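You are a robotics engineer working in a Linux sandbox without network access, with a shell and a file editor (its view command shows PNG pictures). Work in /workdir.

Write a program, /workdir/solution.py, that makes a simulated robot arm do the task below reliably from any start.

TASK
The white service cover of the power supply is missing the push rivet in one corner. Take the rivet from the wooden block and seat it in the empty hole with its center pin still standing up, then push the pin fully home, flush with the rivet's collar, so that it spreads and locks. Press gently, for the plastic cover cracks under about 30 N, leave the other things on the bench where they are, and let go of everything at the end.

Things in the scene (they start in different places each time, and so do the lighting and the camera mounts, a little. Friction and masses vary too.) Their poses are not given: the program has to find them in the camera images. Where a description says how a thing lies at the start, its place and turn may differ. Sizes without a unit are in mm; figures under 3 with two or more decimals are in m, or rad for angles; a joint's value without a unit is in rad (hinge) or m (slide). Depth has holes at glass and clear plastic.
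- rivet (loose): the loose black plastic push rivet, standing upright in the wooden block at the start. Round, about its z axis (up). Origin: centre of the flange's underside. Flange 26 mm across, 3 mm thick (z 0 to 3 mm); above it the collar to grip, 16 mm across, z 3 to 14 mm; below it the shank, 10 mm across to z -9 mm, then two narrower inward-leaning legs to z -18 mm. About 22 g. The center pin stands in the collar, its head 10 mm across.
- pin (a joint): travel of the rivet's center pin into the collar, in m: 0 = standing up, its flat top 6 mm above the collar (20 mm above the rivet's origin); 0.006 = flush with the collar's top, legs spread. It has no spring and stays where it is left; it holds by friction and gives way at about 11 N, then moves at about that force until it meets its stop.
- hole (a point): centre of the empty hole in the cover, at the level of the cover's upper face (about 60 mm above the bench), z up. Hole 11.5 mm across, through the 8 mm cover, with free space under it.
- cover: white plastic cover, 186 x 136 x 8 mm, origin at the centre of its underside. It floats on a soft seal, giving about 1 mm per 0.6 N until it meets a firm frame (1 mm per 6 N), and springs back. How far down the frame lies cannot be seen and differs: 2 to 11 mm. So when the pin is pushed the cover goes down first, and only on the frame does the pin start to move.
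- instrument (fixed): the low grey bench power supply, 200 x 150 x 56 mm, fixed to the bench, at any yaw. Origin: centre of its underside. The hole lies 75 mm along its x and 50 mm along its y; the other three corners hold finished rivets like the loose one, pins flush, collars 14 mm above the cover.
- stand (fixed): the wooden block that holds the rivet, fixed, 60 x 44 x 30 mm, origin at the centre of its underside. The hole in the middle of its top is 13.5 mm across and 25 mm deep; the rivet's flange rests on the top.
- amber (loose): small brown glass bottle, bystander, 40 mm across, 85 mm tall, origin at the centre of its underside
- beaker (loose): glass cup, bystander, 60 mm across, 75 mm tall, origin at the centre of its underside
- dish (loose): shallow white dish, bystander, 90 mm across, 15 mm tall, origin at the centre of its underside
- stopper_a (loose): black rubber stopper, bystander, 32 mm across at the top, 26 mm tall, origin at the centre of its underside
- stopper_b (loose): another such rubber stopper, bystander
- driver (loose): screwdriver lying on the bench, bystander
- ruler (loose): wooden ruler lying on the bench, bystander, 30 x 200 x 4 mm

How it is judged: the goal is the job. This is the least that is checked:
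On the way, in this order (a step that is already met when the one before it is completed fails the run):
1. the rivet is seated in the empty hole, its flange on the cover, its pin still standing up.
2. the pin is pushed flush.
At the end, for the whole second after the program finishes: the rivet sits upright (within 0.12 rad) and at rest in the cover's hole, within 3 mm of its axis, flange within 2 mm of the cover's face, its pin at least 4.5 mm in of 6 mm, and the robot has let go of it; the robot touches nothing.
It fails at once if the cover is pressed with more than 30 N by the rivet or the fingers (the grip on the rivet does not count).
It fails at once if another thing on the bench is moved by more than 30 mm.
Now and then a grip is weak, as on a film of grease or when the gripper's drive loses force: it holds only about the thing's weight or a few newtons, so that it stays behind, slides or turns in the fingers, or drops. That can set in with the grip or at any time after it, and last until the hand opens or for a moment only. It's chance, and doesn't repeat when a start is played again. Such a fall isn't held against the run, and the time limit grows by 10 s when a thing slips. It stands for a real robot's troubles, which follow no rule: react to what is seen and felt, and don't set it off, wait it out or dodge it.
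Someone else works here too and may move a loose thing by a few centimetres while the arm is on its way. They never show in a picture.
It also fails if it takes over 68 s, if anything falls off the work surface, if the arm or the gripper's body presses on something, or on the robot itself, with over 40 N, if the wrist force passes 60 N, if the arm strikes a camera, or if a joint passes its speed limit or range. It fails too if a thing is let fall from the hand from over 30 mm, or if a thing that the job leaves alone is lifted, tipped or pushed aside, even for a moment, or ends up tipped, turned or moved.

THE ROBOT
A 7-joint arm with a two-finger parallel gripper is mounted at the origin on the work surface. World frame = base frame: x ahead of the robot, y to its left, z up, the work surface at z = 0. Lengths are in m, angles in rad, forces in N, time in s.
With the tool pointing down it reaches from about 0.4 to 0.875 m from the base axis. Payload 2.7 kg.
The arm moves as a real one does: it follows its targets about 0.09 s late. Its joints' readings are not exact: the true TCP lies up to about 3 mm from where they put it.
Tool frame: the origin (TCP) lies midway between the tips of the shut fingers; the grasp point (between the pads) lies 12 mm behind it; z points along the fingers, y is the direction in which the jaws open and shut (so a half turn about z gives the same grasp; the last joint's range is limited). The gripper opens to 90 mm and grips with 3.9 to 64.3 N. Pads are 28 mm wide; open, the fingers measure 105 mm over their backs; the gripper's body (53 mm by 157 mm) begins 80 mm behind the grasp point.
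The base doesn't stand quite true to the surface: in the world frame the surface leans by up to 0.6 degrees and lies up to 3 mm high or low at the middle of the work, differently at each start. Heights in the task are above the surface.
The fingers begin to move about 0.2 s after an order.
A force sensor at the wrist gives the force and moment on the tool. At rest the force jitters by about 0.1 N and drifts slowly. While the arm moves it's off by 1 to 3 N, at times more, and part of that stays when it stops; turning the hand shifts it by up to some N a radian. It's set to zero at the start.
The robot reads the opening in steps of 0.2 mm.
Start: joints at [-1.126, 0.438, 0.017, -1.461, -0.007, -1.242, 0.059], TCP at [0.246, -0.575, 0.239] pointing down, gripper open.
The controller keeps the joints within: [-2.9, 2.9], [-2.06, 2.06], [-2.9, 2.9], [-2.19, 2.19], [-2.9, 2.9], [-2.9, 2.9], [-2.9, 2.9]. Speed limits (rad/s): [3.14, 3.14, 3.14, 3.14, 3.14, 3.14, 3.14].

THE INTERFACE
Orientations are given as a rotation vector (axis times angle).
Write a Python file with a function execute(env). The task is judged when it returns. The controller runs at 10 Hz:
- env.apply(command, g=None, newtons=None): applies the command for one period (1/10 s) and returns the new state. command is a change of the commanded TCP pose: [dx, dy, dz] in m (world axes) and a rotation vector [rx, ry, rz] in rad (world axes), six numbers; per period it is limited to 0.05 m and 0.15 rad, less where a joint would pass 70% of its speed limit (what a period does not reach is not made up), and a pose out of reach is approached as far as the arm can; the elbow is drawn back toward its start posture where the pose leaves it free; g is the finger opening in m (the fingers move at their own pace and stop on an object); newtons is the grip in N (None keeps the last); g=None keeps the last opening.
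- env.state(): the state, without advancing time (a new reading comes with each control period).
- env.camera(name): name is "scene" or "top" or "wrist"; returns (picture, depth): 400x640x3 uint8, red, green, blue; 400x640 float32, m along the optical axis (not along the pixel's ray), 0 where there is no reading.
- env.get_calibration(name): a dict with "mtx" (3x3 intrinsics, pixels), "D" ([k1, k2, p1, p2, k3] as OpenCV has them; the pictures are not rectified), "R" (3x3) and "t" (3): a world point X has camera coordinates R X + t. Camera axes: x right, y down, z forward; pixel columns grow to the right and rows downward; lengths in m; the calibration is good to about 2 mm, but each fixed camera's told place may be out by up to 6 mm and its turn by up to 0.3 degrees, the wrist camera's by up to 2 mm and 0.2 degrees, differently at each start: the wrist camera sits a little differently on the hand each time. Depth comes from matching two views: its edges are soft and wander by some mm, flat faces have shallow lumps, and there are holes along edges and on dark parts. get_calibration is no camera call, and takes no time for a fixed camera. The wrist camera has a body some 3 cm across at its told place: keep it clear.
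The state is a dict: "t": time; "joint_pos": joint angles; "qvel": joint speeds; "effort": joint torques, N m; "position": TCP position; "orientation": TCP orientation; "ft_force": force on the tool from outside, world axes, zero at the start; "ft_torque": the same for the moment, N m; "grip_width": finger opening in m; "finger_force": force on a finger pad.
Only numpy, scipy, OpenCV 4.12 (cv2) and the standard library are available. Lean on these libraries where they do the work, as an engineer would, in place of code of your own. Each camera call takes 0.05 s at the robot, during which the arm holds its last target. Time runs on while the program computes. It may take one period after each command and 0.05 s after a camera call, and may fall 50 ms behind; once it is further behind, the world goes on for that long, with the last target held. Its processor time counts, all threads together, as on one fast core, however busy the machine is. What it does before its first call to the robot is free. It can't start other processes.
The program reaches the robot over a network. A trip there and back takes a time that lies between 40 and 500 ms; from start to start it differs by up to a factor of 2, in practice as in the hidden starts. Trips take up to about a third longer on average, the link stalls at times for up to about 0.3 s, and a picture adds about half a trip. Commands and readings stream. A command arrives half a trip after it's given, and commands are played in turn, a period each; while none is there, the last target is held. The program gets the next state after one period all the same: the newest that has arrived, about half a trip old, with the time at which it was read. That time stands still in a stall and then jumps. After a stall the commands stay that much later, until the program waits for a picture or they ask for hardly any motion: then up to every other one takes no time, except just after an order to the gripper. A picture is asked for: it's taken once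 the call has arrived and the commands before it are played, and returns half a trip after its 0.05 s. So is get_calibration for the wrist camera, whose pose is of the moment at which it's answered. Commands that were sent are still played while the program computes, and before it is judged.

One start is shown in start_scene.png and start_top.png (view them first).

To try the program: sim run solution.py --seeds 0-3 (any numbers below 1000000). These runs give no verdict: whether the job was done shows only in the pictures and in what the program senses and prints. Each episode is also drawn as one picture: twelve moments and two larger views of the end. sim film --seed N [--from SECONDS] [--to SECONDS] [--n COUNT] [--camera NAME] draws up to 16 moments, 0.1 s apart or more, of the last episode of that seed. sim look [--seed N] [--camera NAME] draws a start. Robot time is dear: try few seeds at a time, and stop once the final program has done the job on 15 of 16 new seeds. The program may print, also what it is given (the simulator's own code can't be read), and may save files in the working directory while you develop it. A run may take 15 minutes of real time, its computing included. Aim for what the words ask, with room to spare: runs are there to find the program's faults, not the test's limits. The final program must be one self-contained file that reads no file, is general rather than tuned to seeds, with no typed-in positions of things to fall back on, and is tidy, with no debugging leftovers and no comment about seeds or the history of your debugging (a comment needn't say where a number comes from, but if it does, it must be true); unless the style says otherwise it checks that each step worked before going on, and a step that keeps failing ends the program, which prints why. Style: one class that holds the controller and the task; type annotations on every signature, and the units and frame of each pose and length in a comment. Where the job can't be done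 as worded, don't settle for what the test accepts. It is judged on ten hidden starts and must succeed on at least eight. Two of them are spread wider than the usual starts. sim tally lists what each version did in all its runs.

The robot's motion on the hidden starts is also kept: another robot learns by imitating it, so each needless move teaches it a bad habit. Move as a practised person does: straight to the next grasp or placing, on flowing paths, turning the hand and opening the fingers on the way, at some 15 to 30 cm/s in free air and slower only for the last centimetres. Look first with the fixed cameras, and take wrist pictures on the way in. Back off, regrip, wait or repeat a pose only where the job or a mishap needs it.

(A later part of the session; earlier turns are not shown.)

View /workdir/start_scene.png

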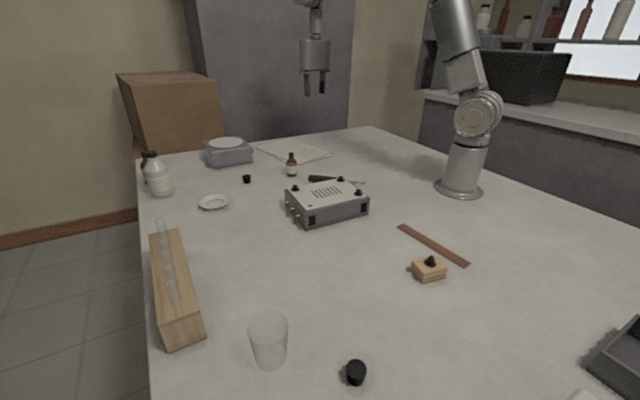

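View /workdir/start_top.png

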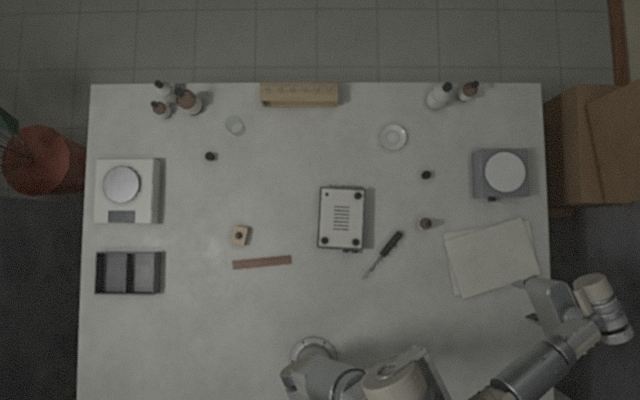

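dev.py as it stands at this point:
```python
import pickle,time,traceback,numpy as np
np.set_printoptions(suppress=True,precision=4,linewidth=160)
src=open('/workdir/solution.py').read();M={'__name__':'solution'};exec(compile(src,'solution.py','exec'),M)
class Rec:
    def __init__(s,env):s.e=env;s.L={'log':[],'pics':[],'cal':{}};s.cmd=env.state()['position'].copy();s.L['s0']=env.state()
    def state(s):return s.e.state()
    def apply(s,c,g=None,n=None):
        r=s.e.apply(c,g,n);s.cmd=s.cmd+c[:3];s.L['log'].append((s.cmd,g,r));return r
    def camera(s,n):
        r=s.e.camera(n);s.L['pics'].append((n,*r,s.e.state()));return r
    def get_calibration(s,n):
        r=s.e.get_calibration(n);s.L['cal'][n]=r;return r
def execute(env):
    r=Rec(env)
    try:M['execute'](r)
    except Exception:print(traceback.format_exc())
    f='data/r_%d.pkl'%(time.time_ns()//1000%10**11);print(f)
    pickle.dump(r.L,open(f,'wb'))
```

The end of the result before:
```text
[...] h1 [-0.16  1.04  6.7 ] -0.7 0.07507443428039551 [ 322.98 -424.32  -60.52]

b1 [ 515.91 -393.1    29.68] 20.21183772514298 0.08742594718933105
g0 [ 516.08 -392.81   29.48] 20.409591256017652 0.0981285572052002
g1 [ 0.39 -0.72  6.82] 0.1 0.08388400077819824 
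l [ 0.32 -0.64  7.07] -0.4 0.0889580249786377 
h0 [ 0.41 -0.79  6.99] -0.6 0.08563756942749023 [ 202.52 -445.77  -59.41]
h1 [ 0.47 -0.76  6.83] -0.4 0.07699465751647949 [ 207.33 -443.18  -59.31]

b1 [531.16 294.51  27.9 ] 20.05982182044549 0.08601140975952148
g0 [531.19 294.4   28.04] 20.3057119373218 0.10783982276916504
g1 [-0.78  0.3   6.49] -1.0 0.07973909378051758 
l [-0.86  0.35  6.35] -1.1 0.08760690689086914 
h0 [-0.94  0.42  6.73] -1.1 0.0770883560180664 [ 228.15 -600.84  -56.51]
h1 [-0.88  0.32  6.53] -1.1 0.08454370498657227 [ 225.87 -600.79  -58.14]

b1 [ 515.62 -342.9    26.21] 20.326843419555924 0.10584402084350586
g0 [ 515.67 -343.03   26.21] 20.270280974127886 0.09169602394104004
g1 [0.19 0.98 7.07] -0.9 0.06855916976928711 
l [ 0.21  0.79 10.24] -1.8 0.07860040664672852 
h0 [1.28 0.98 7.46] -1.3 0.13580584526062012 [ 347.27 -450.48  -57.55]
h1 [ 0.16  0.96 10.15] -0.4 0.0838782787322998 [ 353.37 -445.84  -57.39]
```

```bash
cd /workdir; sim run dev.py --seeds 0-3; cat > lg.py <<'E'
import pickle,sys,numpy as np
np.set_printoptions(suppress=True,precision=1,linewidth=160)
L=pickle.load(open(sys.argv[1],'rb'));a,b=map(float,sys.argv[2:4])
for c,g,s in L['log']:
    if a<=s['t']<=b:print('%.2f'%s['t'],c*1e3,(s['position']-c)*1e3,s['ft_force'],'%.1f %.1f'%(s['grip_width']*1e3,s['finger_force']),'' if g is None else g)
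print([round(p[3]['t'],2) for p in L['pics']])
E
```

```text
seed 0: ran (26.95 s, 0.09 s of it while the program computed)
  peaks (forces smoothed over 0.04 s; joint_speed as a share of its limit): {'wrist_N': 11.57, 'joint_speed': 0.15}
  printed:
    rivet [ 0.5211 -0.3337  0.0339] [ 0.5135 -0.3293  0.0296]
    grasp True
    hole [ 0.5172 -0.1297  0.0654] [ 0.5167 -0.1301  0.0608] [-0.0008  0.0006  0.0053] [-0.0143  0.0015 -0.9999]
    insert -0.00024224491259787484 1.305378006029116 [-0.0006  0.0002] [0.0003 0.0003]
    seated [ 0.0009 -0.0001  0.0001] 0.020403887004928692
    push 11.169536377987649 0.009826264508958016
    end [ 0.5163 -0.1299  0.0601] 0.01720476237057951
    data/r_17389588801.pkl
seed 1: ran (27.25 s, 0.05 s of it while the program computed)
  peaks (forces smoothed over 0.04 s; joint_speed as a share of its limit): {'wrist_N': 13.01, 'joint_speed': 0.18}
  printed:
    rivet [ 0.5104 -0.3853  0.0281] [ 0.5161 -0.3926  0.0295]
    grasp True
    hole [ 0.4921 -0.01    0.059 ] [ 0.4889 -0.0131  0.0598] [-0.0022 -0.0009  0.0073] [-0.0186  0.0023 -0.9998]
    insert -0.000333531480690305 0.47328591101245043 [0.     0.0001] [-0.0001  0.0004]
    seated [-0.0003 -0.0001 -0.0003] 0.020402851525546675
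    push 12.49623038202462 0.010930544880179568
    end [ 0.4886 -0.0134  0.0596] 0.014877072273611902
    data/r_17387328657.pkl
seed 2: ran (27.26 s, 0.07 s of it while the program computed)
  peaks (forces smoothed over 0.04 s; joint_speed as a share of its limit): {'wrist_N': 11.6, 'joint_speed': 0.15}
  printed:
    rivet [ 0.5225 -0.3453  0.0307] [ 0.5156 -0.3429  0.0264]
    grasp True
    hole [ 0.5515 -0.1471  0.0628] [ 0.5484 -0.1507  0.0579] [0.0008 0.0007 0.0059] [-0.0456  0.0016 -0.999 ]
    insert -0.00012178208357306597 2.0110431885539195 [-0.0001 -0.0001] [-0.0001  0.0001]
    seated [ 0.0001  0.0012 -0.0004] 0.020315066242413145
    push 11.197334394443025 0.010203648493816019
    end [ 0.5477 -0.1494  0.0573] 0.017754736067828666
    data/r_17392329405.pkl
seed 3: ran (28.91 s)
  peaks (forces smoothed over 0.04 s; joint_speed as a share of its limit): {'wrist_N': 11.49, 'joint_speed': 0.21}
  printed:
    rivet [0.5361 0.2896 0.0271] [0.5309 0.2942 0.0276]
    grasp True
    hole [0.6408 0.025  0.0581] [0.6413 0.0264 0.0581] [-0.0008  0.0006  0.0088] [-0.0233 -0.0003 -0.9997]
    insert -1.379327445594214e-05 0.25210999893377717 [-0.0001 -0.001 ] [ 0.0003 -0.0009]
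    seated [ 0.0002  0.     -0.0003] 0.020219992290499693
    push 11.130115888542802 0.013874079741192528
    end [0.6405 0.0265 0.0577] 0.019677934757084056
    data/r_17385617937.pkl
seed 0 drawn, picture: /workdir/pics/film_14_0.png
seed 1 drawn, picture: /workdir/pics/film_14_1.png
seed 2 drawn, picture: /workdir/pics/film_14_2.png
seed 3 drawn, picture: /workdir/pics/film_14_3.png
4 run
```

```bash
cd /workdir; python3 lg.py data/r_17387328657.pkl 2.4 28;  python3 lg.py data/r_17385617937.pkl 6 13
```

```text
2.44 [ 505.3 -373.3   78.6] [ 3.   2.1 10.2] [-0.1  0.3 -0.5] 30.0 0.0 
2.55 [ 505.3 -373.3   78.1] [1.6 1.2 3.6] [-0.   0.4 -0.7] 30.0 0.0 
2.65 [ 505.3 -373.3   78.1] [ 0.6 -0.2  1.3] [ 0.1  0.4 -0. ] 30.0 0.0 
2.75 [ 505.3 -373.3   78.1] [ 0.2 -1.   1.1] [0.1 0.2 0.1] 30.0 0.0 
3.03 [ 505.3 -373.4   78. ] [-0.2 -0.5  1.3] [ 0.1  0.4 -0. ] 30.0 0.0 
3.14 [ 505.9 -374.5   76.8] [-0.7  0.8  2.4] [0.1 0.3 0.3] 30.0 0.0 
3.24 [ 507.9 -378.    73. ] [-3.2  4.4  5.1] [ 0.2  0.5 -0.2] 30.0 0.0 
3.34 [ 511.1 -383.6   66.5] [-6.9  9.7  8.5] [-0.9  0.5 -0.3] 30.0 0.0 
3.43 [ 514.1 -389.    58.3] [-6.8 12.6 12.8] [0.1 0.3 0.7] 30.0 0.0 
3.54 [ 515.7 -391.8   49. ] [-2.6  9.9 15.4] [-0.4  0.2 -0.6] 30.0 0.0 
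3.63 [ 516.1 -392.6   40.8] [-0.1  5.6 15.8] [ 0.7 -0.2 -0.8] 30.0 0.0 
3.73 [ 516.1 -392.6   36.3] [ 1.1  2.7 11.1] [ 0.7  0.6 -0.6] 30.0 0.0 
3.84 [ 516.1 -392.6   35.1] [1.3 0.4 4.9] [-0.1  0.5 -0.7] 30.0 0.0 0.0
3.94 [ 516.1 -392.6   35. ] [ 1.6 -0.9  2.1] [-0.   0.1 -0.6] 30.0 0.0 
4.04 [ 516.1 -392.6   35. ] [ 1.5 -1.7  1.8] [-0.   0.5  0.2] 29.9 0.0 
4.12 [ 516.1 -392.6   35. ] [ 1.2 -2.2  1.8] [0.2 0.4 0.1] 24.3 0.0 
4.24 [ 516.1 -392.6   35. ] [ 0.6 -2.8  1.9] [ 0.1  0.3 -0.4] 14.5 25.0 
4.34 [ 516.1 -392.6   35.1] [ 0.1 -3.4  1.9] [ 0.1  0.3 -0.2] 14.5 25.0 
4.42 [ 516.1 -392.6   36.1] [-0.4 -3.4  0.8] [ 0.3 -0.1  2.4] 14.5 25.0 
4.53 [ 516.1 -392.6   39.6] [-0.5 -3.3 -2.7] [ 0.  -0.5  2.1] 14.5 25.0 
4.64 [ 516.1 -392.6   47.1] [ -0.2  -2.7 -10.2] [-0.2 -0.5  2.1] 14.5 25.0 
4.74 [ 516.1 -392.6   58.6] [ -1.2  -0.6 -21. ] [ 2.6 -2.  -1.6] 14.5 25.0 
4.84 [ 516.1 -392.6   72.6] [ -2.5   1.2 -28.2] [ 3.7 -2.1 -1.5] 14.5 25.0 
4.92 [ 516.1 -392.6   87.5] [ -3.4   2.1 -32. ] [-0.  -0.4 -1.3] 14.5 25.0 
5.03 [ 516.  -391.4  101.9] [ -2.2   0.3 -28.6] [-0.3 -0.2  0.2] 14.5 25.0 
5.13 [ 515.6 -386.2  114.1] [ -0.5  -5.7 -24.1] [0.7 0.1 0.2] 14.5 25.0 
5.24 [ 514.8 -374.2  122.8] [  1.  -16.2 -16.6] [ 0.5  0.6 -0.8] 14.5 25.0 
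5.34 [ 513.3 -354.9  127.6] [  3.7 -30.1  -8.6] [-0.3 -1.3  0.1] 14.5 25.0 
5.44 [ 511.5 -330.3  129.7] [  6.5 -42.   -1.4] [ 0.9 -1.   0.1] 14.5 25.0 
5.53 [ 509.5 -303.7  130.6] [  4.5 -47.7   0.6] [ 0.2 -0.   0.5] 14.5 25.0 
5.64 [ 507.6 -276.8  131.5] [  3.8 -46.7   1.4] [ 1.1  0.2 -0.6] 14.5 25.0 
5.73 [ 505.6 -249.8  132.3] [  4.  -48.8   1.5] [-0.5  1.3 -0.3] 14.5 25.0 
5.84 [ 503.6 -222.9  133.1] [  3.8 -46.3   1.6] [ 0.3  0.3 -0.1] 14.5 25.0 
5.94 [ 501.6 -196.   133.9] [  3.8 -46.3   1.6] [-0.3 -0.  -0.8] 14.5 25.0 
6.03 [ 499.6 -169.1  134.7] [  3.9 -48.6   1.5] [ 0.2 -0.8  0.9] 14.5 25.0 
6.14 [ 497.6 -142.2  135.5] [  3.3 -46.9   1.6] [ 0.6  0.9 -0. ] 14.5 25.0 
6.24 [ 495.6 -115.3  136.3] [  2.8 -47.9   1.7] [-0.2  1.1  0.6] 14.5 25.0 
6.34 [493.7 -88.4 137.1] [  2.1 -49.3   1.7] [-0.9 -0.  -1.1] 14.5 25.0 
6.44 [491.7 -61.7 137.8] [  1.6 -50.4   1.9] [ 0.7  0.2 -0.2] 14.5 25.0 
6.54 [489.9 -37.  137.7] [  1.6 -48.    2.7] [ 0.   0.9 -0.3] 14.5 25.0 
6.64 [488.4 -17.4 135.3] [  1.3 -40.8   5.6] [-0.2 -0.2 -0.1] 14.5 25.0 
6.73 [487.5  -5.  129.9] [  0.8 -31.2  10.5] [-0.2 -0.9  0.9] 14.5 25.0 
6.84 [487.1   0.5 122.5] [  0. -17.  15.] [-0.1  1.5 -1.7] 14.5 25.0 
6.93 [487.    1.8 115.6] [ 0.5 -8.  18.8] [-0.7  0.9  0.3] 14.5 25.0 
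7.04 [487.    1.9 111.2] [ 0.7 -2.2 15.1] [ 0.5  0.6 -0.4] 14.5 25.0 
7.14 [487.    1.9 109.4] [0.2 0.2 8.5] [-0.2  0.8 -0.2] 14.5 25.0 
7.24 [487.    1.9 109. ] [0.1 1.8 3.5] [-0.1 -0.3 -0.9] 14.5 25.0 
7.34 [487.    1.9 109. ] [0.4 2.  1.4] [-0.2  0.2 -0.2] 14.5 25.0 
7.43 [487.    1.9 109. ] [0.1 0.5 0.9] [-0.   0.1 -0. ] 14.5 25.0 
7.71 [487.    1.7 108.8] [-0.9 -0.6  0.6] [ 0.1  0.2 -0.1] 14.5 25.0 
7.81 [487.3  -0.8 107.2] [-1.3  2.   2.2] [0.1 0.3 0.1] 14.5 25.0 
7.92 [488.   -7.1 102.7] [-1.9  7.3  5.7] [-0.2 -0.1  0.1] 14.5 25.0 
8.02 [488.6 -13.2  97. ] [-2.  11.5  9.3] [-0.   1.1  0.7] 14.5 25.0 
8.12 [488.9 -15.4  92.1] [-0.7  9.1 10. ] [0.2 0.7 0.2] 14.5 25.0 
8.22 [488.9 -15.5  89. ] [1.  3.3 8. ] [ 0.2  0.4 -1. ] 14.5 25.0 
8.32 [488.9 -15.5  88.1] [2.5 0.6 4.9] [ 0.  -0.3 -0.1] 14.5 25.0 
8.40 [488.9 -15.5  88.1] [ 1.9 -0.1  2.4] [ 0.3  0.2 -0.1] 14.5 25.0 
8.51 [488.9 -15.5  86.3] [ 0.9 -1.2  2.9] [ 0.   0.2 -0.2] 14.5 25.0 
8.61 [488.7 -15.2  85.1] [ 1.1 -2.6  3.9] [-0.   0.5 -0.1] 14.5 25.0 
8.70 [488.4 -14.7  84.8] [ 1.  -3.4  2.8] [-0.   0.  -0.3] 14.5 25.0 
8.81 [488.3 -14.   83.4] [ 0.5 -3.1  2.7] [ 0.2  0.2 -0.2] 14.5 25.0 
8.91 [488.3 -13.6  81.9] [ 0.3 -2.2  3.5] [-0.4  0.  -0.2] 14.5 25.0 
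9.00 [488.4 -13.6  81.2] [ 0.2 -1.3  3. ] [-0.1  0.1 -0.3] 14.5 25.0 
9.12 [488.5 -13.7  80.1] [-0.  -0.4  2.6] [-0.  -0.  -0.2] 14.5 25.0 
9.22 [488.6 -14.1  78.4] [-0.   0.1  3.3] [0.2 0.  0.2] 14.5 25.0 
9.31 [488.7 -14.5  77.6] [0.2 0.3 3.1] [ 0.1  0.4 -0.2] 14.5 25.0 
9.42 [488.7 -14.8  76.6] [0.5 0.3 2.7] [-0.1  0.3 -0.3] 14.5 25.0 
9.52 [488.6 -15.1  75.1] [0.  0.1 3. ] [-0.   0.2 -0.1] 14.5 25.0 
9.61 [488.7 -15.2  74. ] [-0.1 -0.1  3.1] [0.  0.4 0.1] 14.5 25.0 
9.71 [488.7 -15.3  73. ] [-0.1 -0.3  2.8] [0.3 0.4 0.5] 14.5 25.0 
9.82 [488.8 -15.3  71.7] [ 0.  -0.3  2.8] [0.3 0.3 0.4] 14.5 25.0 
9.92 [488.8 -15.3  70.5] [ 0.1 -0.4  3. ] [-0.2  0.3 -0.1] 14.5 25.0 
10.01 [488.8 -15.2  69.3] [ 0.1 -0.4  3.1] [ 0.   0.2 -0.1] 14.5 25.0 
10.12 [488.8 -15.2  68.2] [ 0.1 -0.5  2.8] [0.2 0.  0.1] 14.5 25.0 
10.22 [488.8 -15.2  66.9] [ 0.1 -0.5  3. ] [ 0.5 -0.1  0.1] 14.5 25.0 
10.31 [488.8 -15.1  65.9] [ 0.1 -0.5  2.9] [ 0.5 -0.1 -0.1] 14.5 25.0 
10.42 [488.8 -15.1  65.9] [ 0.1 -0.5  1.6] [ 0.1  0.1 -0.2] 14.5 25.0 
10.51 [488.8 -15.1  65.9] [ 0.1 -0.5  0.9] [0.6 0.  0.3] 14.5 25.0 
10.62 [488.8 -15.1  65.9] [-0.  -0.5  0.8] [0.8 0.2 0.4] 14.5 25.0 0.03
10.72 [488.8 -15.1  65.9] [-0.1 -0.4  0.8] [0.9 0.1 0.4] 14.5 25.0 
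10.80 [488.8 -15.1  65.9] [-0.1 -0.4  0.8] [1.3 0.2 0.4] 14.5 25.0 
10.91 [488.8 -15.1  65.9] [-0.4 -0.4  0.6] [0.3 0.3 0.2] 22.1 0.0 
11.02 [488.8 -15.1  66.2] [-0.5 -0.4  0.3] [0.3 0.3 0.2] 29.1 0.0 
11.12 [488.8 -15.1  69.2] [-0.6 -0.4 -2.8] [0.4 0.3 0.2] 29.9 0.0 
11.21 [488.8 -15.1  77. ] [ -0.7  -0.5 -10.6] [0.4 0.2 0.2] 30.0 0.0 
11.32 [488.8 -15.1  85.5] [ -3.5  -0.6 -18. ] [-0.2  1.2 -0.7] 30.0 0.0 
11.42 [488.8 -15.1  89.4] [ -3.2  -0.5 -14. ] [ 0.6  0.3 -1. ] 30.0 0.0 
11.52 [488.8 -15.1  89.9] [-0.9 -0.3 -5. ] [ 0.6 -0.4  0.2] 30.0 0.0 
11.60 [488.8 -15.1  89.9] [ 0.1 -0.2 -0.6] [-0.2  0.3  0.3] 30.0 0.0 
11.71 [488.8 -15.1  89.9] [ 0.  -0.3  0.6] [ 0.1 -0.1 -0.2] 30.0 0.0 
12.00 [488.8 -15.   89.7] [-0.3 -0.6  0.8] [ 0.2 -0.2 -0.3] 30.0 0.0 0.0
12.09 [488.7 -14.3  88. ] [-0.2 -1.3  2.6] [ 0.2 -0.1 -0.3] 30.0 0.0 
12.19 [488.6 -13.5  84.8] [-0.  -1.5  5.8] [ 0.   0.2 -0.1] 29.5 0.0 
12.30 [488.5 -13.3  82.8] [ 0.7 -1.2  7.8] [0.2 0.1 0.4] 19.9 0.0 
12.40 [488.5 -13.3  82.5] [ 3.  -0.5  6.9] [ 0.2 -0.2  0.4] 8.2 0.0 
12.49 [488.5 -13.3  82.5] [ 3.6 -0.2  5.1] [-0.2  0.2  0.5] 1.2 0.0 
12.60 [488.5 -13.3  82.5] [ 2.8 -0.3  3.4] [-0.   0.5  0.5] 0.4 0.0 
12.70 [488.5 -13.3  81.8] [ 1.5 -0.4  3. ] [-0.2  0.3  0.8] 0.4 0.0 
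12.79 [488.5 -13.3  80.6] [ 1.  -0.4  3.3] [-0.2  0.2  0.4] 0.4 0.0 
12.89 [488.5 -13.3  79.7] [ 0.6 -0.4  3. ] [0.3 0.2 0.2] 0.4 0.0 
13.00 [488.5 -13.3  78.5] [ 0.3 -0.4  2.8] [ 0.2 -0.2  0.3] 0.4 0.0 
13.09 [488.5 -13.3  77.1] [ 0.2 -0.4  3.2] [0.2 0.5 0.1] 0.4 0.0 
13.20 [488.5 -13.3  76. ] [ 0.2 -0.4  2.8] [-0.1  0.1  0.5] 0.4 0.0 
13.30 [488.5 -13.3  74.6] [ 0.2 -0.4  2.9] [0.2 0.5 1.1] 0.4 0.4 
13.39 [488.5 -13.3  73.5] [ 0.2 -0.4  3. ] [-0.2  0.4  1.5] 0.4 0.7 
13.50 [488.5 -13.3  72.5] [ 0.3 -0.5  3.3] [-2.3  1.  11.5] 0.4 5.5 
13.59 [488.5 -13.3  72.5] [ 0.4 -0.5  2.8] [-3.3  0.7 11.5] 0.4 5.6 
13.69 [488.5 -13.3  72.5] [ 0.3 -0.5  2.1] [-2.4  0.9 11.1] 0.4 5.5 
13.79 [488.5 -13.3  72.2] [ 0.3 -0.5  2.4] [-2.4  1.  11. ] 0.4 5.4 
13.90 [488.5 -13.3  72.2] [ 0.3 -0.5  2.4] [-2.5  1.  11.2] 0.4 5.5 
14.00 [488.5 -13.3  72.2] [ 0.3 -0.5  2.2] [-2.6  1.  11.2] 0.4 5.5 
14.10 [488.5 -13.3  72. ] [ 0.3 -0.5  2.3] [-2.6  1.1 11.1] 0.4 5.5 
14.19 [488.5 -13.3  71.9] [ 0.3 -0.5  2.3] [-2.5  1.  11.3] 0.4 5.5 
14.29 [488.5 -13.3  71.9] [ 0.3 -0.5  2.2] [-2.5  1.2 11.2] 0.4 5.5 
14.39 [488.5 -13.3  71.7] [ 0.3 -0.5  2.3] [-2.5  1.  11.1] 0.4 5.5 
14.50 [488.5 -13.3  71.6] [ 0.3 -0.5  2.3] [-2.7  1.1 11. ] 0.4 5.5 
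14.59 [488.5 -13.3  71.5] [ 0.3 -0.5  2.3] [-2.6  1.1 11.1] 0.4 5.5 
14.68 [488.5 -13.3  71.4] [ 0.3 -0.5  2.3] [-2.6  1.1 11.1] 0.4 5.5 
14.80 [488.5 -13.3  71.3] [ 0.3 -0.5  2.3] [-2.6  1.1 11. ] 0.4 5.5 
14.90 [488.5 -13.3  71.2] [ 0.3 -0.5  2.3] [-2.6  1.1 11.1] 0.4 5.5 
15.00 [488.5 -13.3  71.1] [ 0.3 -0.5  2.3] [-2.6  1.  11.2] 0.4 5.5 
15.10 [488.5 -13.3  71. ] [ 0.3 -0.5  2.3] [-2.7  0.8 11.2] 0.4 5.5 
15.20 [488.5 -13.3  70.9] [ 0.3 -0.5  2.3] [-2.7  0.9 11.1] 0.4 5.5 
15.30 [488.5 -13.3  70.8] [ 0.3 -0.5  2.3] [-2.9  1.1 11. ] 0.4 5.5 
15.39 [488.5 -13.3  70.7] [ 0.3 -0.5  2.3] [-2.8  0.9 11.1] 0.4 5.5 
15.49 [488.5 -13.3  70.6] [ 0.3 -0.5  2.3] [-2.8  0.9 11.1] 0.4 5.5 
15.53 [488.5 -13.3  70.5] [ 0.3 -0.5  2.4] [-2.8  1.  11. ] 0.4 5.5 
15.70 [488.5 -13.3  70.5] [ 0.3 -0.5  2.3] [-2.9  0.8 10.9] 0.4 5.5 
15.79 [488.5 -13.3  70.3] [ 0.3 -0.5  2.3] [-2.9  0.9 11. ] 0.4 5.5 
15.90 [488.5 -13.3  70.2] [ 0.3 -0.5  2.3] [-3.   0.9 11. ] 0.4 5.5 
15.99 [488.5 -13.3  70.1] [ 0.3 -0.5  2.3] [-3.1  0.8 11. ] 0.4 5.5 
16.10 [488.5 -13.3  70.1] [ 0.3 -0.5  2.3] [-3.2  0.8 11.1] 0.4 5.5 
16.19 [488.5 -13.3  69.9] [ 0.3 -0.5  2.3] [-3.2  0.8 11. ] 0.4 5.5 
16.30 [488.5 -13.3  69.9] [ 0.3 -0.5  2.3] [-3.3  1.  11.1] 0.4 5.5 
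16.40 [488.5 -13.3  69.8] [ 0.3 -0.5  2.3] [-3.3  0.8 11. ] 0.4 5.5 
16.50 [488.5 -13.3  69.7] [ 0.3 -0.5  2.3] [-3.4  0.8 11.1] 0.4 5.5 
16.60 [488.5 -13.3  69.6] [ 0.3 -0.5  2.3] [-3.5  0.9 11. ] 0.4 5.5 
16.69 [488.5 -13.3  69.5] [ 0.3 -0.5  2.3] [-3.5  0.8 11.2] 0.4 5.5 
16.79 [488.5 -13.3  69.5] [ 0.3 -0.5  2.3] [-3.6  0.9 11.2] 0.4 5.5 
16.90 [488.5 -13.3  69.4] [ 0.3 -0.5  2.3] [-3.5  0.9 11.1] 0.4 5.5 
17.00 [488.5 -13.3  69.3] [ 0.3 -0.5  2.3] [-3.6  0.9 11.2] 0.4 5.5 
17.09 [488.5 -13.3  69.3] [ 0.3 -0.5  2.3] [-3.7  0.8 11.1] 0.4 5.5 
17.19 [488.5 -13.3  69.2] [ 0.3 -0.5  2.3] [-3.7  1.  11.1] 0.4 5.5 
17.29 [488.5 -13.3  69.1] [ 0.3 -0.5  2.3] [-3.7  0.8 11.1] 0.4 5.5 
17.40 [488.5 -13.3  69.1] [ 0.3 -0.5  2.3] [-3.8  0.8 11.1] 0.4 5.5 
17.50 [488.5 -13.3  69. ] [ 0.3 -0.5  2.3] [-3.7  0.9 11.1] 0.4 5.5 
17.60 [488.5 -13.3  68.9] [ 0.3 -0.5  2.3] [-3.8  0.9 11.2] 0.4 5.5 
17.70 [488.5 -13.3  68.9] [ 0.3 -0.5  2.3] [-3.8  1.  11. ] 0.4 5.5 
17.80 [488.5 -13.3  68.8] [ 0.3 -0.5  2.3] [-4.   1.  11.1] 0.4 5.5 
17.89 [488.5 -13.3  68.8] [ 0.3 -0.5  2.4] [-3.9  1.  11.3] 0.4 5.5 
17.98 [488.5 -13.3  68.8] [ 0.3 -0.5  2.3] [-3.8  1.  11.3] 0.4 5.5 
18.09 [488.5 -13.3  68.7] [ 0.2 -0.5  2.2] [-2.9  0.9 11.2] 0.4 5.5 
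18.19 [488.5 -13.3  68.5] [ 0.2 -0.5  2.3] [-3.   1.  11.2] 0.4 5.5 
18.30 [488.5 -13.3  68.5] [ 0.2 -0.5  2.3] [-3.   1.  11.2] 0.4 5.5 
18.39 [488.5 -13.3  68.4] [ 0.3 -0.5  2.2] [-3.1  0.9 11.2] 0.4 5.5 
18.50 [488.5 -13.3  68.3] [ 0.3 -0.5  2.3] [-3.4  0.9 11.2] 0.4 5.5 
18.59 [488.5 -13.3  68.2] [ 0.3 -0.5  2.3] [-3.4  1.  11.2] 0.4 5.5 
18.70 [488.5 -13.3  68.2] [ 0.3 -0.5  2.3] [-3.4  1.  11.5] 0.4 5.6 
18.80 [488.5 -13.3  68.2] [ 0.3 -0.5  2.3] [-3.5  0.9 11.9] 0.4 5.8 
18.89 [488.5 -13.3  68.2] [ 0.3 -0.5  2.3] [-3.6  0.9 12.1] 0.4 5.9 
18.99 [488.5 -13.3  68.2] [ 0.3 -0.5  2.3] [-3.5  1.  12.3] 0.4 6.1 
19.10 [488.5 -13.3  68.2] [ 0.3 -0.5  2.3] [-3.6  1.  12.3] 0.4 6.0 
19.20 [488.5 -13.3  68.2] [ 0.3 -0.5  2.3] [-3.6  0.9 12.3] 0.4 6.1 
19.29 [488.5 -13.3  68.2] [ 0.3 -0.5  2.3] [-3.5  1.  12.3] 0.4 6.1 
19.40 [488.5 -13.3  68.2] [ 0.3 -0.5  2.3] [-3.4  0.9 12.4] 0.4 6.1 
19.48 [488.5 -13.3  68.2] [ 0.3 -0.5  2.3] [-3.5  0.8 12.3] 0.4 6.1 
19.59 [488.5 -13.3  68.2] [ 0.3 -0.5  2.3] [-3.5  0.8 12.4] 0.4 6.1 
19.69 [488.5 -13.3  68.2] [ 0.3 -0.5  2.3] [-3.5  0.8 12.5] 0.4 6.1 
19.80 [488.5 -13.3  68.2] [ 0.3 -0.5  2.3] [-3.4  0.9 12.5] 0.4 6.1 
19.89 [488.5 -13.3  68.2] [ 0.3 -0.5  2.3] [-3.5  1.  12.4] 0.4 6.1 
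19.99 [488.5 -13.3  68.2] [ 0.3 -0.5  2.3] [-3.4  0.9 12.5] 0.4 6.1 
20.10 [488.5 -13.3  68.2] [ 0.3 -0.5  2.2] [-3.4  0.9 12.4] 0.4 6.1 
20.18 [488.5 -13.3  68.2] [ 0.3 -0.5  2.3] [-3.4  0.8 12.4] 0.4 6.1 
20.29 [488.5 -13.3  68.2] [ 0.2 -0.5  2.2] [-3.4  1.  12.5] 0.4 6.1 
20.38 [488.5 -13.3  68.2] [ 0.3 -0.5  2.2] [-3.4  0.8 12.6] 0.4 6.2 
20.49 [488.5 -13.3  68.2] [ 0.3 -0.5  2.2] [-3.3  1.  12.6] 0.4 6.2 
20.59 [488.5 -13.3  68.2] [ 0.2 -0.5  2.2] [-3.3  0.9 12.6] 0.4 6.2 
20.70 [488.5 -13.3  68.2] [ 0.3 -0.5  2.2] [-3.3  0.9 12.6] 0.4 6.2 
20.79 [488.5 -13.3  68.2] [ 0.3 -0.5  2.3] [-3.3  1.  12.7] 0.4 6.2 
20.90 [488.5 -13.3  68.2] [ 0.2 -0.5  2.2] [-3.3  0.8 12.6] 0.4 6.2 
20.99 [488.5 -13.3  68.2] [ 0.2 -0.5  2.2] [-3.2  0.9 12.6] 0.4 6.2 
21.10 [488.5 -13.3  68.2] [ 0.2 -0.5  2.2] [-3.3  0.9 12.7] 0.4 6.2 
21.20 [488.5 -13.3  68.2] [ 0.3 -0.5  2.3] [-3.2  1.  12.7] 0.4 6.2 
21.30 [488.5 -13.3  68.2] [ 0.3 -0.5  2.2] [-3.3  0.9 12.7] 0.4 6.2 
21.38 [488.5 -13.3  68.2] [ 0.2 -0.5  2.2] [-3.3  0.9 12.7] 0.4 6.2 
21.50 [488.5 -13.3  68.2] [ 0.2 -0.5  2.2] [-3.3  0.9 12.8] 0.4 6.2 
21.60 [488.5 -13.3  68.2] [ 0.3 -0.5  2.3] [-3.3  0.9 12.7] 0.4 6.2 
21.70 [488.5 -13.3  68.2] [ 0.3 -0.5  2.2] [-3.2  0.9 12.8] 0.4 6.2 
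21.80 [488.5 -13.3  68.2] [ 0.2 -0.5  2.2] [-3.2  0.9 12.8] 0.4 6.2 
21.89 [488.5 -13.3  68.2] [ 0.3 -0.5  2.2] [-3.2  0.9 12.7] 0.4 6.2 
21.98 [488.5 -13.3  68.2] [ 0.3 -0.5  2.2] [-3.2  1.  12.8] 0.4 6.2 
22.09 [488.5 -13.3  68.2] [ 0.2 -0.5  2.2] [-3.2  0.9 12.8] 0.4 6.2 
22.20 [488.5 -13.3  68.2] [ 0.2 -0.5  2.2] [-3.2  0.8 12.9] 0.4 6.3 
22.30 [488.5 -13.3  68.2] [ 0.3 -0.5  2.2] [-3.1  0.9 12.9] 0.4 6.3 
22.40 [488.5 -13.3  68.2] [ 0.3 -0.5  2.2] [-3.2  0.9 12.8] 0.4 6.3 
22.49 [488.5 -13.3  68.2] [ 0.2 -0.5  2.2] [-3.1  0.9 12.9] 0.4 6.3 
22.59 [488.5 -13.3  68.2] [ 0.3 -0.5  2.2] [-3.1  0.9 12.9] 0.4 6.3 
22.69 [488.5 -13.3  68.2] [ 0.3 -0.5  2.2] [-3.1  0.9 12.9] 0.4 6.3 
22.79 [488.5 -13.3  68.2] [ 0.2 -0.5  2.2] [-3.1  0.9 12.9] 0.4 6.3 
22.90 [488.5 -13.3  68.2] [ 0.2 -0.5  2.2] [-3.1  0.9 12.9] 0.4 6.3 
23.00 [488.5 -13.3  68.2] [ 0.2 -0.5  2.2] [-3.2  0.8 12.9] 0.4 6.3 
23.10 [488.5 -13.3  68.2] [ 0.2 -0.5  2.2] [-3.1  0.9 12.9] 0.4 6.3 
23.20 [488.5 -13.3  68.2] [ 0.2 -0.5  2.2] [-3.1  0.9 12.9] 0.4 6.3 
23.30 [488.5 -13.3  68.2] [ 0.3 -0.5  2.2] [-3.1  0.9 12.8] 0.4 6.3 
23.40 [488.5 -13.3  68.2] [ 0.3 -0.5  2.3] [-3.1  0.9 12.9] 0.4 6.3 
23.50 [488.5 -13.3  68.2] [ 0.2 -0.5  2.2] [-3.2  0.9 12.9] 0.4 6.3 
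23.59 [488.5 -13.3  68.2] [ 0.2 -0.5  2.2] [-3.1  0.9 12.9] 0.4 6.3 
23.70 [488.5 -13.3  68.2] [ 0.3 -0.5  2.2] [-3.1  1.  12.9] 0.4 6.3 
23.80 [488.5 -13.3  68.2] [ 0.3 -0.5  2.2] [-3.1  1.  13. ] 0.4 6.3 
23.90 [488.5 -13.3  68.2] [ 0.2 -0.5  2.2] [-3.   0.9 13. ] 0.4 6.3 
24.00 [488.5 -13.3  68.2] [ 0.2 -0.5  2.2] [-3.  1. 13.] 0.4 6.3 
24.10 [488.5 -13.3  68.2] [ 0.3 -0.5  2.2] [-3.1  0.8 13. ] 0.4 6.3 
24.20 [488.5 -13.3  68.2] [ 0.2 -0.5  2.2] [-3.   0.9 13. ] 0.4 6.3 
24.30 [488.5 -13.3  68.2] [ 0.2 -0.5  2.2] [-3.   0.9 13.1] 0.4 6.3 
24.39 [488.5 -13.3  68.2] [ 0.2 -0.5  2.2] [-3.1  0.9 13. ] 0.4 6.3 
24.50 [488.5 -13.3  68.2] [ 0.3 -0.5  2.2] [-3.   1.  12.9] 0.4 6.3 
24.60 [488.5 -13.3  68.3] [ 0.3 -0.5  2.1] [-3.   0.9 12.9] 0.4 6.3 
24.70 [488.5 -13.3  70. ] [ 0.2 -0.5  0.4] [-3.   0.9 13. ] 0.4 6.3 
24.79 [488.5 -13.3  75.5] [ 0.2 -0.5 -5.1] [-2.9  0.9 12.9] 0.4 6.3 
24.90 [488.5 -13.1  84.9] [  0.3  -0.6 -14.5] [-2.7  1.  12.4] 0.4 6.1 
25.00 [488.  -12.   96.5] [ -0.9  -1.6 -25. ] [ 1.8 -0.1 -0.4] 0.4 0.1 
25.10 [486.9  -9.2 109.4] [ -3.8  -3.9 -31. ] [ 0.7 -0.1 -0.3] 0.4 0.0 
25.19 [485.4  -5.4 121.9] [ -0.9  -6.3 -31.3] [ 0.8 -0.2 -0.1] 0.4 0.0 
25.30 [484.3  -2.5 130.7] [  1.4  -6.7 -23.6] [0.7 0.2 0.4] 0.4 0.0 
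25.40 [483.8  -1.3 134.2] [  1.5  -4.3 -13.2] [-0.1  0.1  0.8] 0.4 0.0 
25.50 [483.8  -1.2 134.7] [ 1.  -1.5 -3.7] [ 0.   0.2 -0. ] 0.4 0.0 
25.58 [483.8  -1.2 134.8] [ 0.6 -0.4  0.3] [0.3 0.3 0.4] 0.4 0.0 
25.69 [483.8  -1.2 134.8] [ 0.1 -0.2  1.2] [ 0.4  0.2 -0.3] 0.4 0.0 
[0.18, 2.94, 7.6, 11.9, 25.92]
6.07 [530.9 294.2  33.1] [-0.1 -0.5  0.5] [-0.2  0.  -0.4] 30.0 0.0 
6.17 [530.9 294.2  33.1] [-0.5 -0.7  0.5] [-0.1  0.1 -0.2] 29.1 0.0 
6.27 [530.9 294.2  33.1] [-0.9 -1.   0.5] [ 0.4  0.5 -0.4] 19.9 0.0 
6.37 [530.9 294.2  33.1] [-0.7 -0.9  0.6] [3.  1.8 2. ] 14.7 25.0 
6.47 [530.9 294.2  33.2] [-0.7 -0.9  0.5] [1.5 0.9 3. ] 14.7 25.0 
6.56 [530.9 294.2  34.1] [-0.6 -0.9 -0.5] [0.  0.2 3.9] 14.7 25.0 
6.66 [530.9 294.2  37.7] [-0.4 -0.8 -4. ] [-0.4  0.1  1. ] 14.7 25.0 
6.76 [530.9 294.2  45.2] [ -0.7  -0.7 -10.9] [ 0.9  0.7 -0.8] 14.7 25.0 
6.86 [530.9 294.2  56.6] [ -0.8  -0.7 -20.5] [ 2.2  1.4 -2.4] 14.7 25.0 
6.96 [530.9 294.2  70.7] [ -1.2  -1.1 -26.8] [ 0.3  0.6 -1.3] 14.7 25.0 
7.07 [530.9 294.2  85.6] [ -1.8  -1.4 -27. ] [ 0.2 -0.6 -0.6] 14.7 25.0 
7.17 [531.3 293.2 100. ] [ -1.1   0.1 -24.9] [-0.4 -0.4 -1.3] 14.7 25.0 
7.27 [533.2 288.7 112.5] [ -2.2   4.8 -21.1] [-0.2 -0.1 -1.1] 14.7 25.0 
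7.32 [537.5 278.1 121.6] [ -6.1  15.  -22.6] [-0.5 -0.3 -0.4] 14.7 25.0 
7.47 [544.6 260.6 126.9] [-11.3  27.9  -9.4] [-0.1  1.2  0. ] 14.7 25.0 
7.57 [553.8 238.1 129.3] [-15.   37.3  -4.1] [ 0.1  0.3 -0.7] 14.7 25.0 
7.67 [563.8 213.4 130.6] [-17.   42.   -1.2] [-0.8 -0.6  0.1] 14.7 25.0 
7.77 [574.  188.4 131.7] [-17.6  43.2  -0.4] [-0.4 -0.6 -0.3] 14.7 25.0 
7.87 [584.2 163.5 132.8] [-17.5  43.    0.1] [-0.7 -1.2  0.1] 14.7 25.0 
7.97 [594.4 138.5 133.9] [-17.2  42.8   1.7] [-0.7 -0.  -0.2] 14.7 25.0 
8.06 [604.5 113.5 135. ] [-17.5  44.9   4. ] [ 0.3 -0.5 -0.4] 15.7 2.4 
8.17 [614.5  89.  135.8] [-16.1  42.4   5.6] [-0.3 -0.6 -0.7] 14.3 25.0 
8.27 [623.4  67.1 135.4] [-14.8  39.4   7.3] [-1.1  0.5  0.4] 14.3 25.0 
8.37 [630.1  50.8 132.3] [-11.7  31.9  10.9] [-0.3 -0.8  0.4] 14.3 25.0 
8.47 [634.   41.3 126.3] [-7.1 20.9 15.8] [ 0.5 -0.6 -0. ] 14.3 25.0 
8.56 [635.4  37.6 119. ] [-3.8 10.7 19.1] [ 1.2 -0.8 -0.3] 14.3 25.0 
8.67 [635.7  37.  112.8] [-1.8  2.6 15.9] [-0.2 -0.5 -0.3] 14.3 25.0 
8.77 [635.7  37.  109.4] [ 1.4  0.6 11.5] [-0.5  0.2 -1. ] 14.3 25.0 
8.87 [635.7  37.  108.3] [2.8 0.7 7. ] [-0.4 -0.3 -1. ] 14.3 25.0 
8.97 [635.7  37.  108.1] [1.6 0.6 3.1] [ 0.4 -0.2 -1.2] 14.3 25.0 
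9.07 [635.7  37.  108.1] [0.9 0.3 1.7] [ 0.2  0.1 -0.8] 14.3 25.0 
9.17 [635.7  37.  108.1] [ 0.7 -0.6  1.5] [-0.  -0.1 -0.5] 14.3 25.0 
9.42 [635.8  36.8 107.9] [ 0.2 -0.6  1.3] [-0.4 -0.1 -0.6] 14.3 25.0 
9.53 [637.   34.9 106. ] [-0.9  1.3  3.3] [-0.2 -0.2 -0.5] 14.3 25.0 
9.62 [639.6  30.4 100.9] [-3.4  5.8  7.2] [-0.3  0.2 -0.1] 14.3 25.0 
9.72 [641.7  26.8  94.9] [-4.9  7.1  9.6] [-0.1 -0.1 -0.1] 14.3 25.0 
9.82 [642.2  26.   90.4] [-4.3  3.5  7.7] [-0.1 -0.4 -0.5] 14.3 25.0 
9.93 [642.2  26.   88.3] [-3.   0.4  3.8] [ 0.3 -0.6 -0.4] 14.3 25.0 
10.03 [642.2  26.   87.9] [-1.7 -0.2  0.9] [-0.2  0.2 -0.8] 14.3 25.0 
10.12 [642.2  26.   87.9] [-1.  -0.6  0.1] [-0.2  0.  -0.7] 14.3 25.0 
10.22 [642.4  26.1  85.9] [-1.  -1.3  2.1] [-0.  -0.2 -0.4] 14.3 25.0 
10.32 [642.6  26.4  83.9] [-0.8 -1.6  4. ] [-0.3 -0.4 -0.3] 14.3 25.0 
10.43 [642.7  26.7  83.8] [-0.2 -1.8  2.6] [-0.7 -0.3 -0.9] 14.3 25.0 
10.53 [642.6  27.   82.2] [ 0.1 -2.   2.7] [-0.5 -0.  -0.7] 14.3 25.0 
10.62 [642.5  27.3  80.7] [ 0.6 -2.3  3.6] [-0.4 -0.3 -0.7] 14.3 25.0 
10.72 [642.3  27.5  80.2] [ 1.5 -2.5  3.1] [ 0.  -0.1 -0.9] 14.3 25.0 
10.82 [641.9  27.7  79.1] [ 2.3 -2.7  3.4] [-0.7 -0.3 -0.4] 14.3 25.0 
10.93 [641.4  28.   78.4] [ 3.3 -2.   3.8] [-1.1 -0.4 -0.1] 14.3 25.0 
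11.03 [640.7  28.   78.1] [ 3.5 -1.   3. ] [-0.2 -0.1 -0.4] 14.3 25.0 
11.08 [640.2  27.7  77. ] [ 3.2 -0.2  3.4] [-0.   0.2 -1. ] 14.3 25.0 
11.22 [640.2  27.3  76.1] [ 1.3 -0.1  2.7] [-0.2 -0.1 -0.3] 14.3 25.0 
11.32 [640.4  27.   74.7] [ 0.4 -0.2  3.4] [-0.5 -0.3 -1. ] 14.3 25.0 
11.43 [640.7  26.8  73.9] [ 0.  -0.1  3.1] [-0.1 -0.2 -0.7] 14.3 25.0 
11.53 [641.1  26.6  72.8] [-0.3  0.1  2.7] [-0.4 -0.1 -0.7] 14.3 25.0 
11.62 [641.4  26.4  71.3] [-0.5  0.4  3.1] [ 0.  -0.1 -0.6] 14.3 25.0 
11.72 [641.8  26.2  70.3] [-0.7  0.6  2.9] [-0.4  0.1 -0.8] 14.3 25.0 
11.82 [642.  26.  69.] [-0.7  0.8  2.8] [-0.4 -0.3 -1.1] 14.3 25.0 
11.93 [642.3  25.8  67.5] [-0.7  1.1  2.9] [ 0.   0.  -0.7] 14.3 25.0 
12.02 [642.4  25.6  66.3] [-0.6  1.3  3. ] [-0.1 -0.1 -0.8] 14.3 25.0 
12.12 [642.5  25.4  65.7] [-0.2  1.6  2.2] [-0.  -0.  -0.6] 14.3 25.0 
12.22 [642.5  25.1  65.7] [-0.   1.6  1.2] [-0.3 -0.1 -0.4] 14.3 25.0 
12.31 [642.5  25.1  65.7] [0.1 1.  0.9] [-0.3  0.6 -0.3] 14.3 25.0 0.03
12.43 [642.5  25.1  65.7] [0.2 0.5 0.9] [-0.3  1.2 -0.1] 14.3 25.0 
12.53 [642.5  25.1  65.7] [0.1 0.3 0.9] [-0.5  1.3 -0. ] 14.7 5.1 
12.62 [642.5  25.1  65.7] [ 0.2 -0.1  0.9] [-0.1 -0.3 -0.5] 23.5 0.0 
12.72 [642.5  25.1  66. ] [ 0.2 -0.3  0.6] [-0.  -0.1 -0.5] 29.3 0.0 
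12.82 [642.5  25.1  69. ] [ 0.2 -0.3 -2.4] [-0.1 -0.2 -0.5] 29.9 0.0 
12.93 [642.5  25.1  76.9] [  0.2  -0.4 -10.2] [ 0.1  0.3 -0.8] 30.0 0.0 
12.99 [642.5  25.1  85.4] [ -0.3  -1.  -18.7] [ 0.9  0.1 -0.6] 30.0 0.0 
[0.19, 5.06, 9.32, 13.59, 27.57]
```

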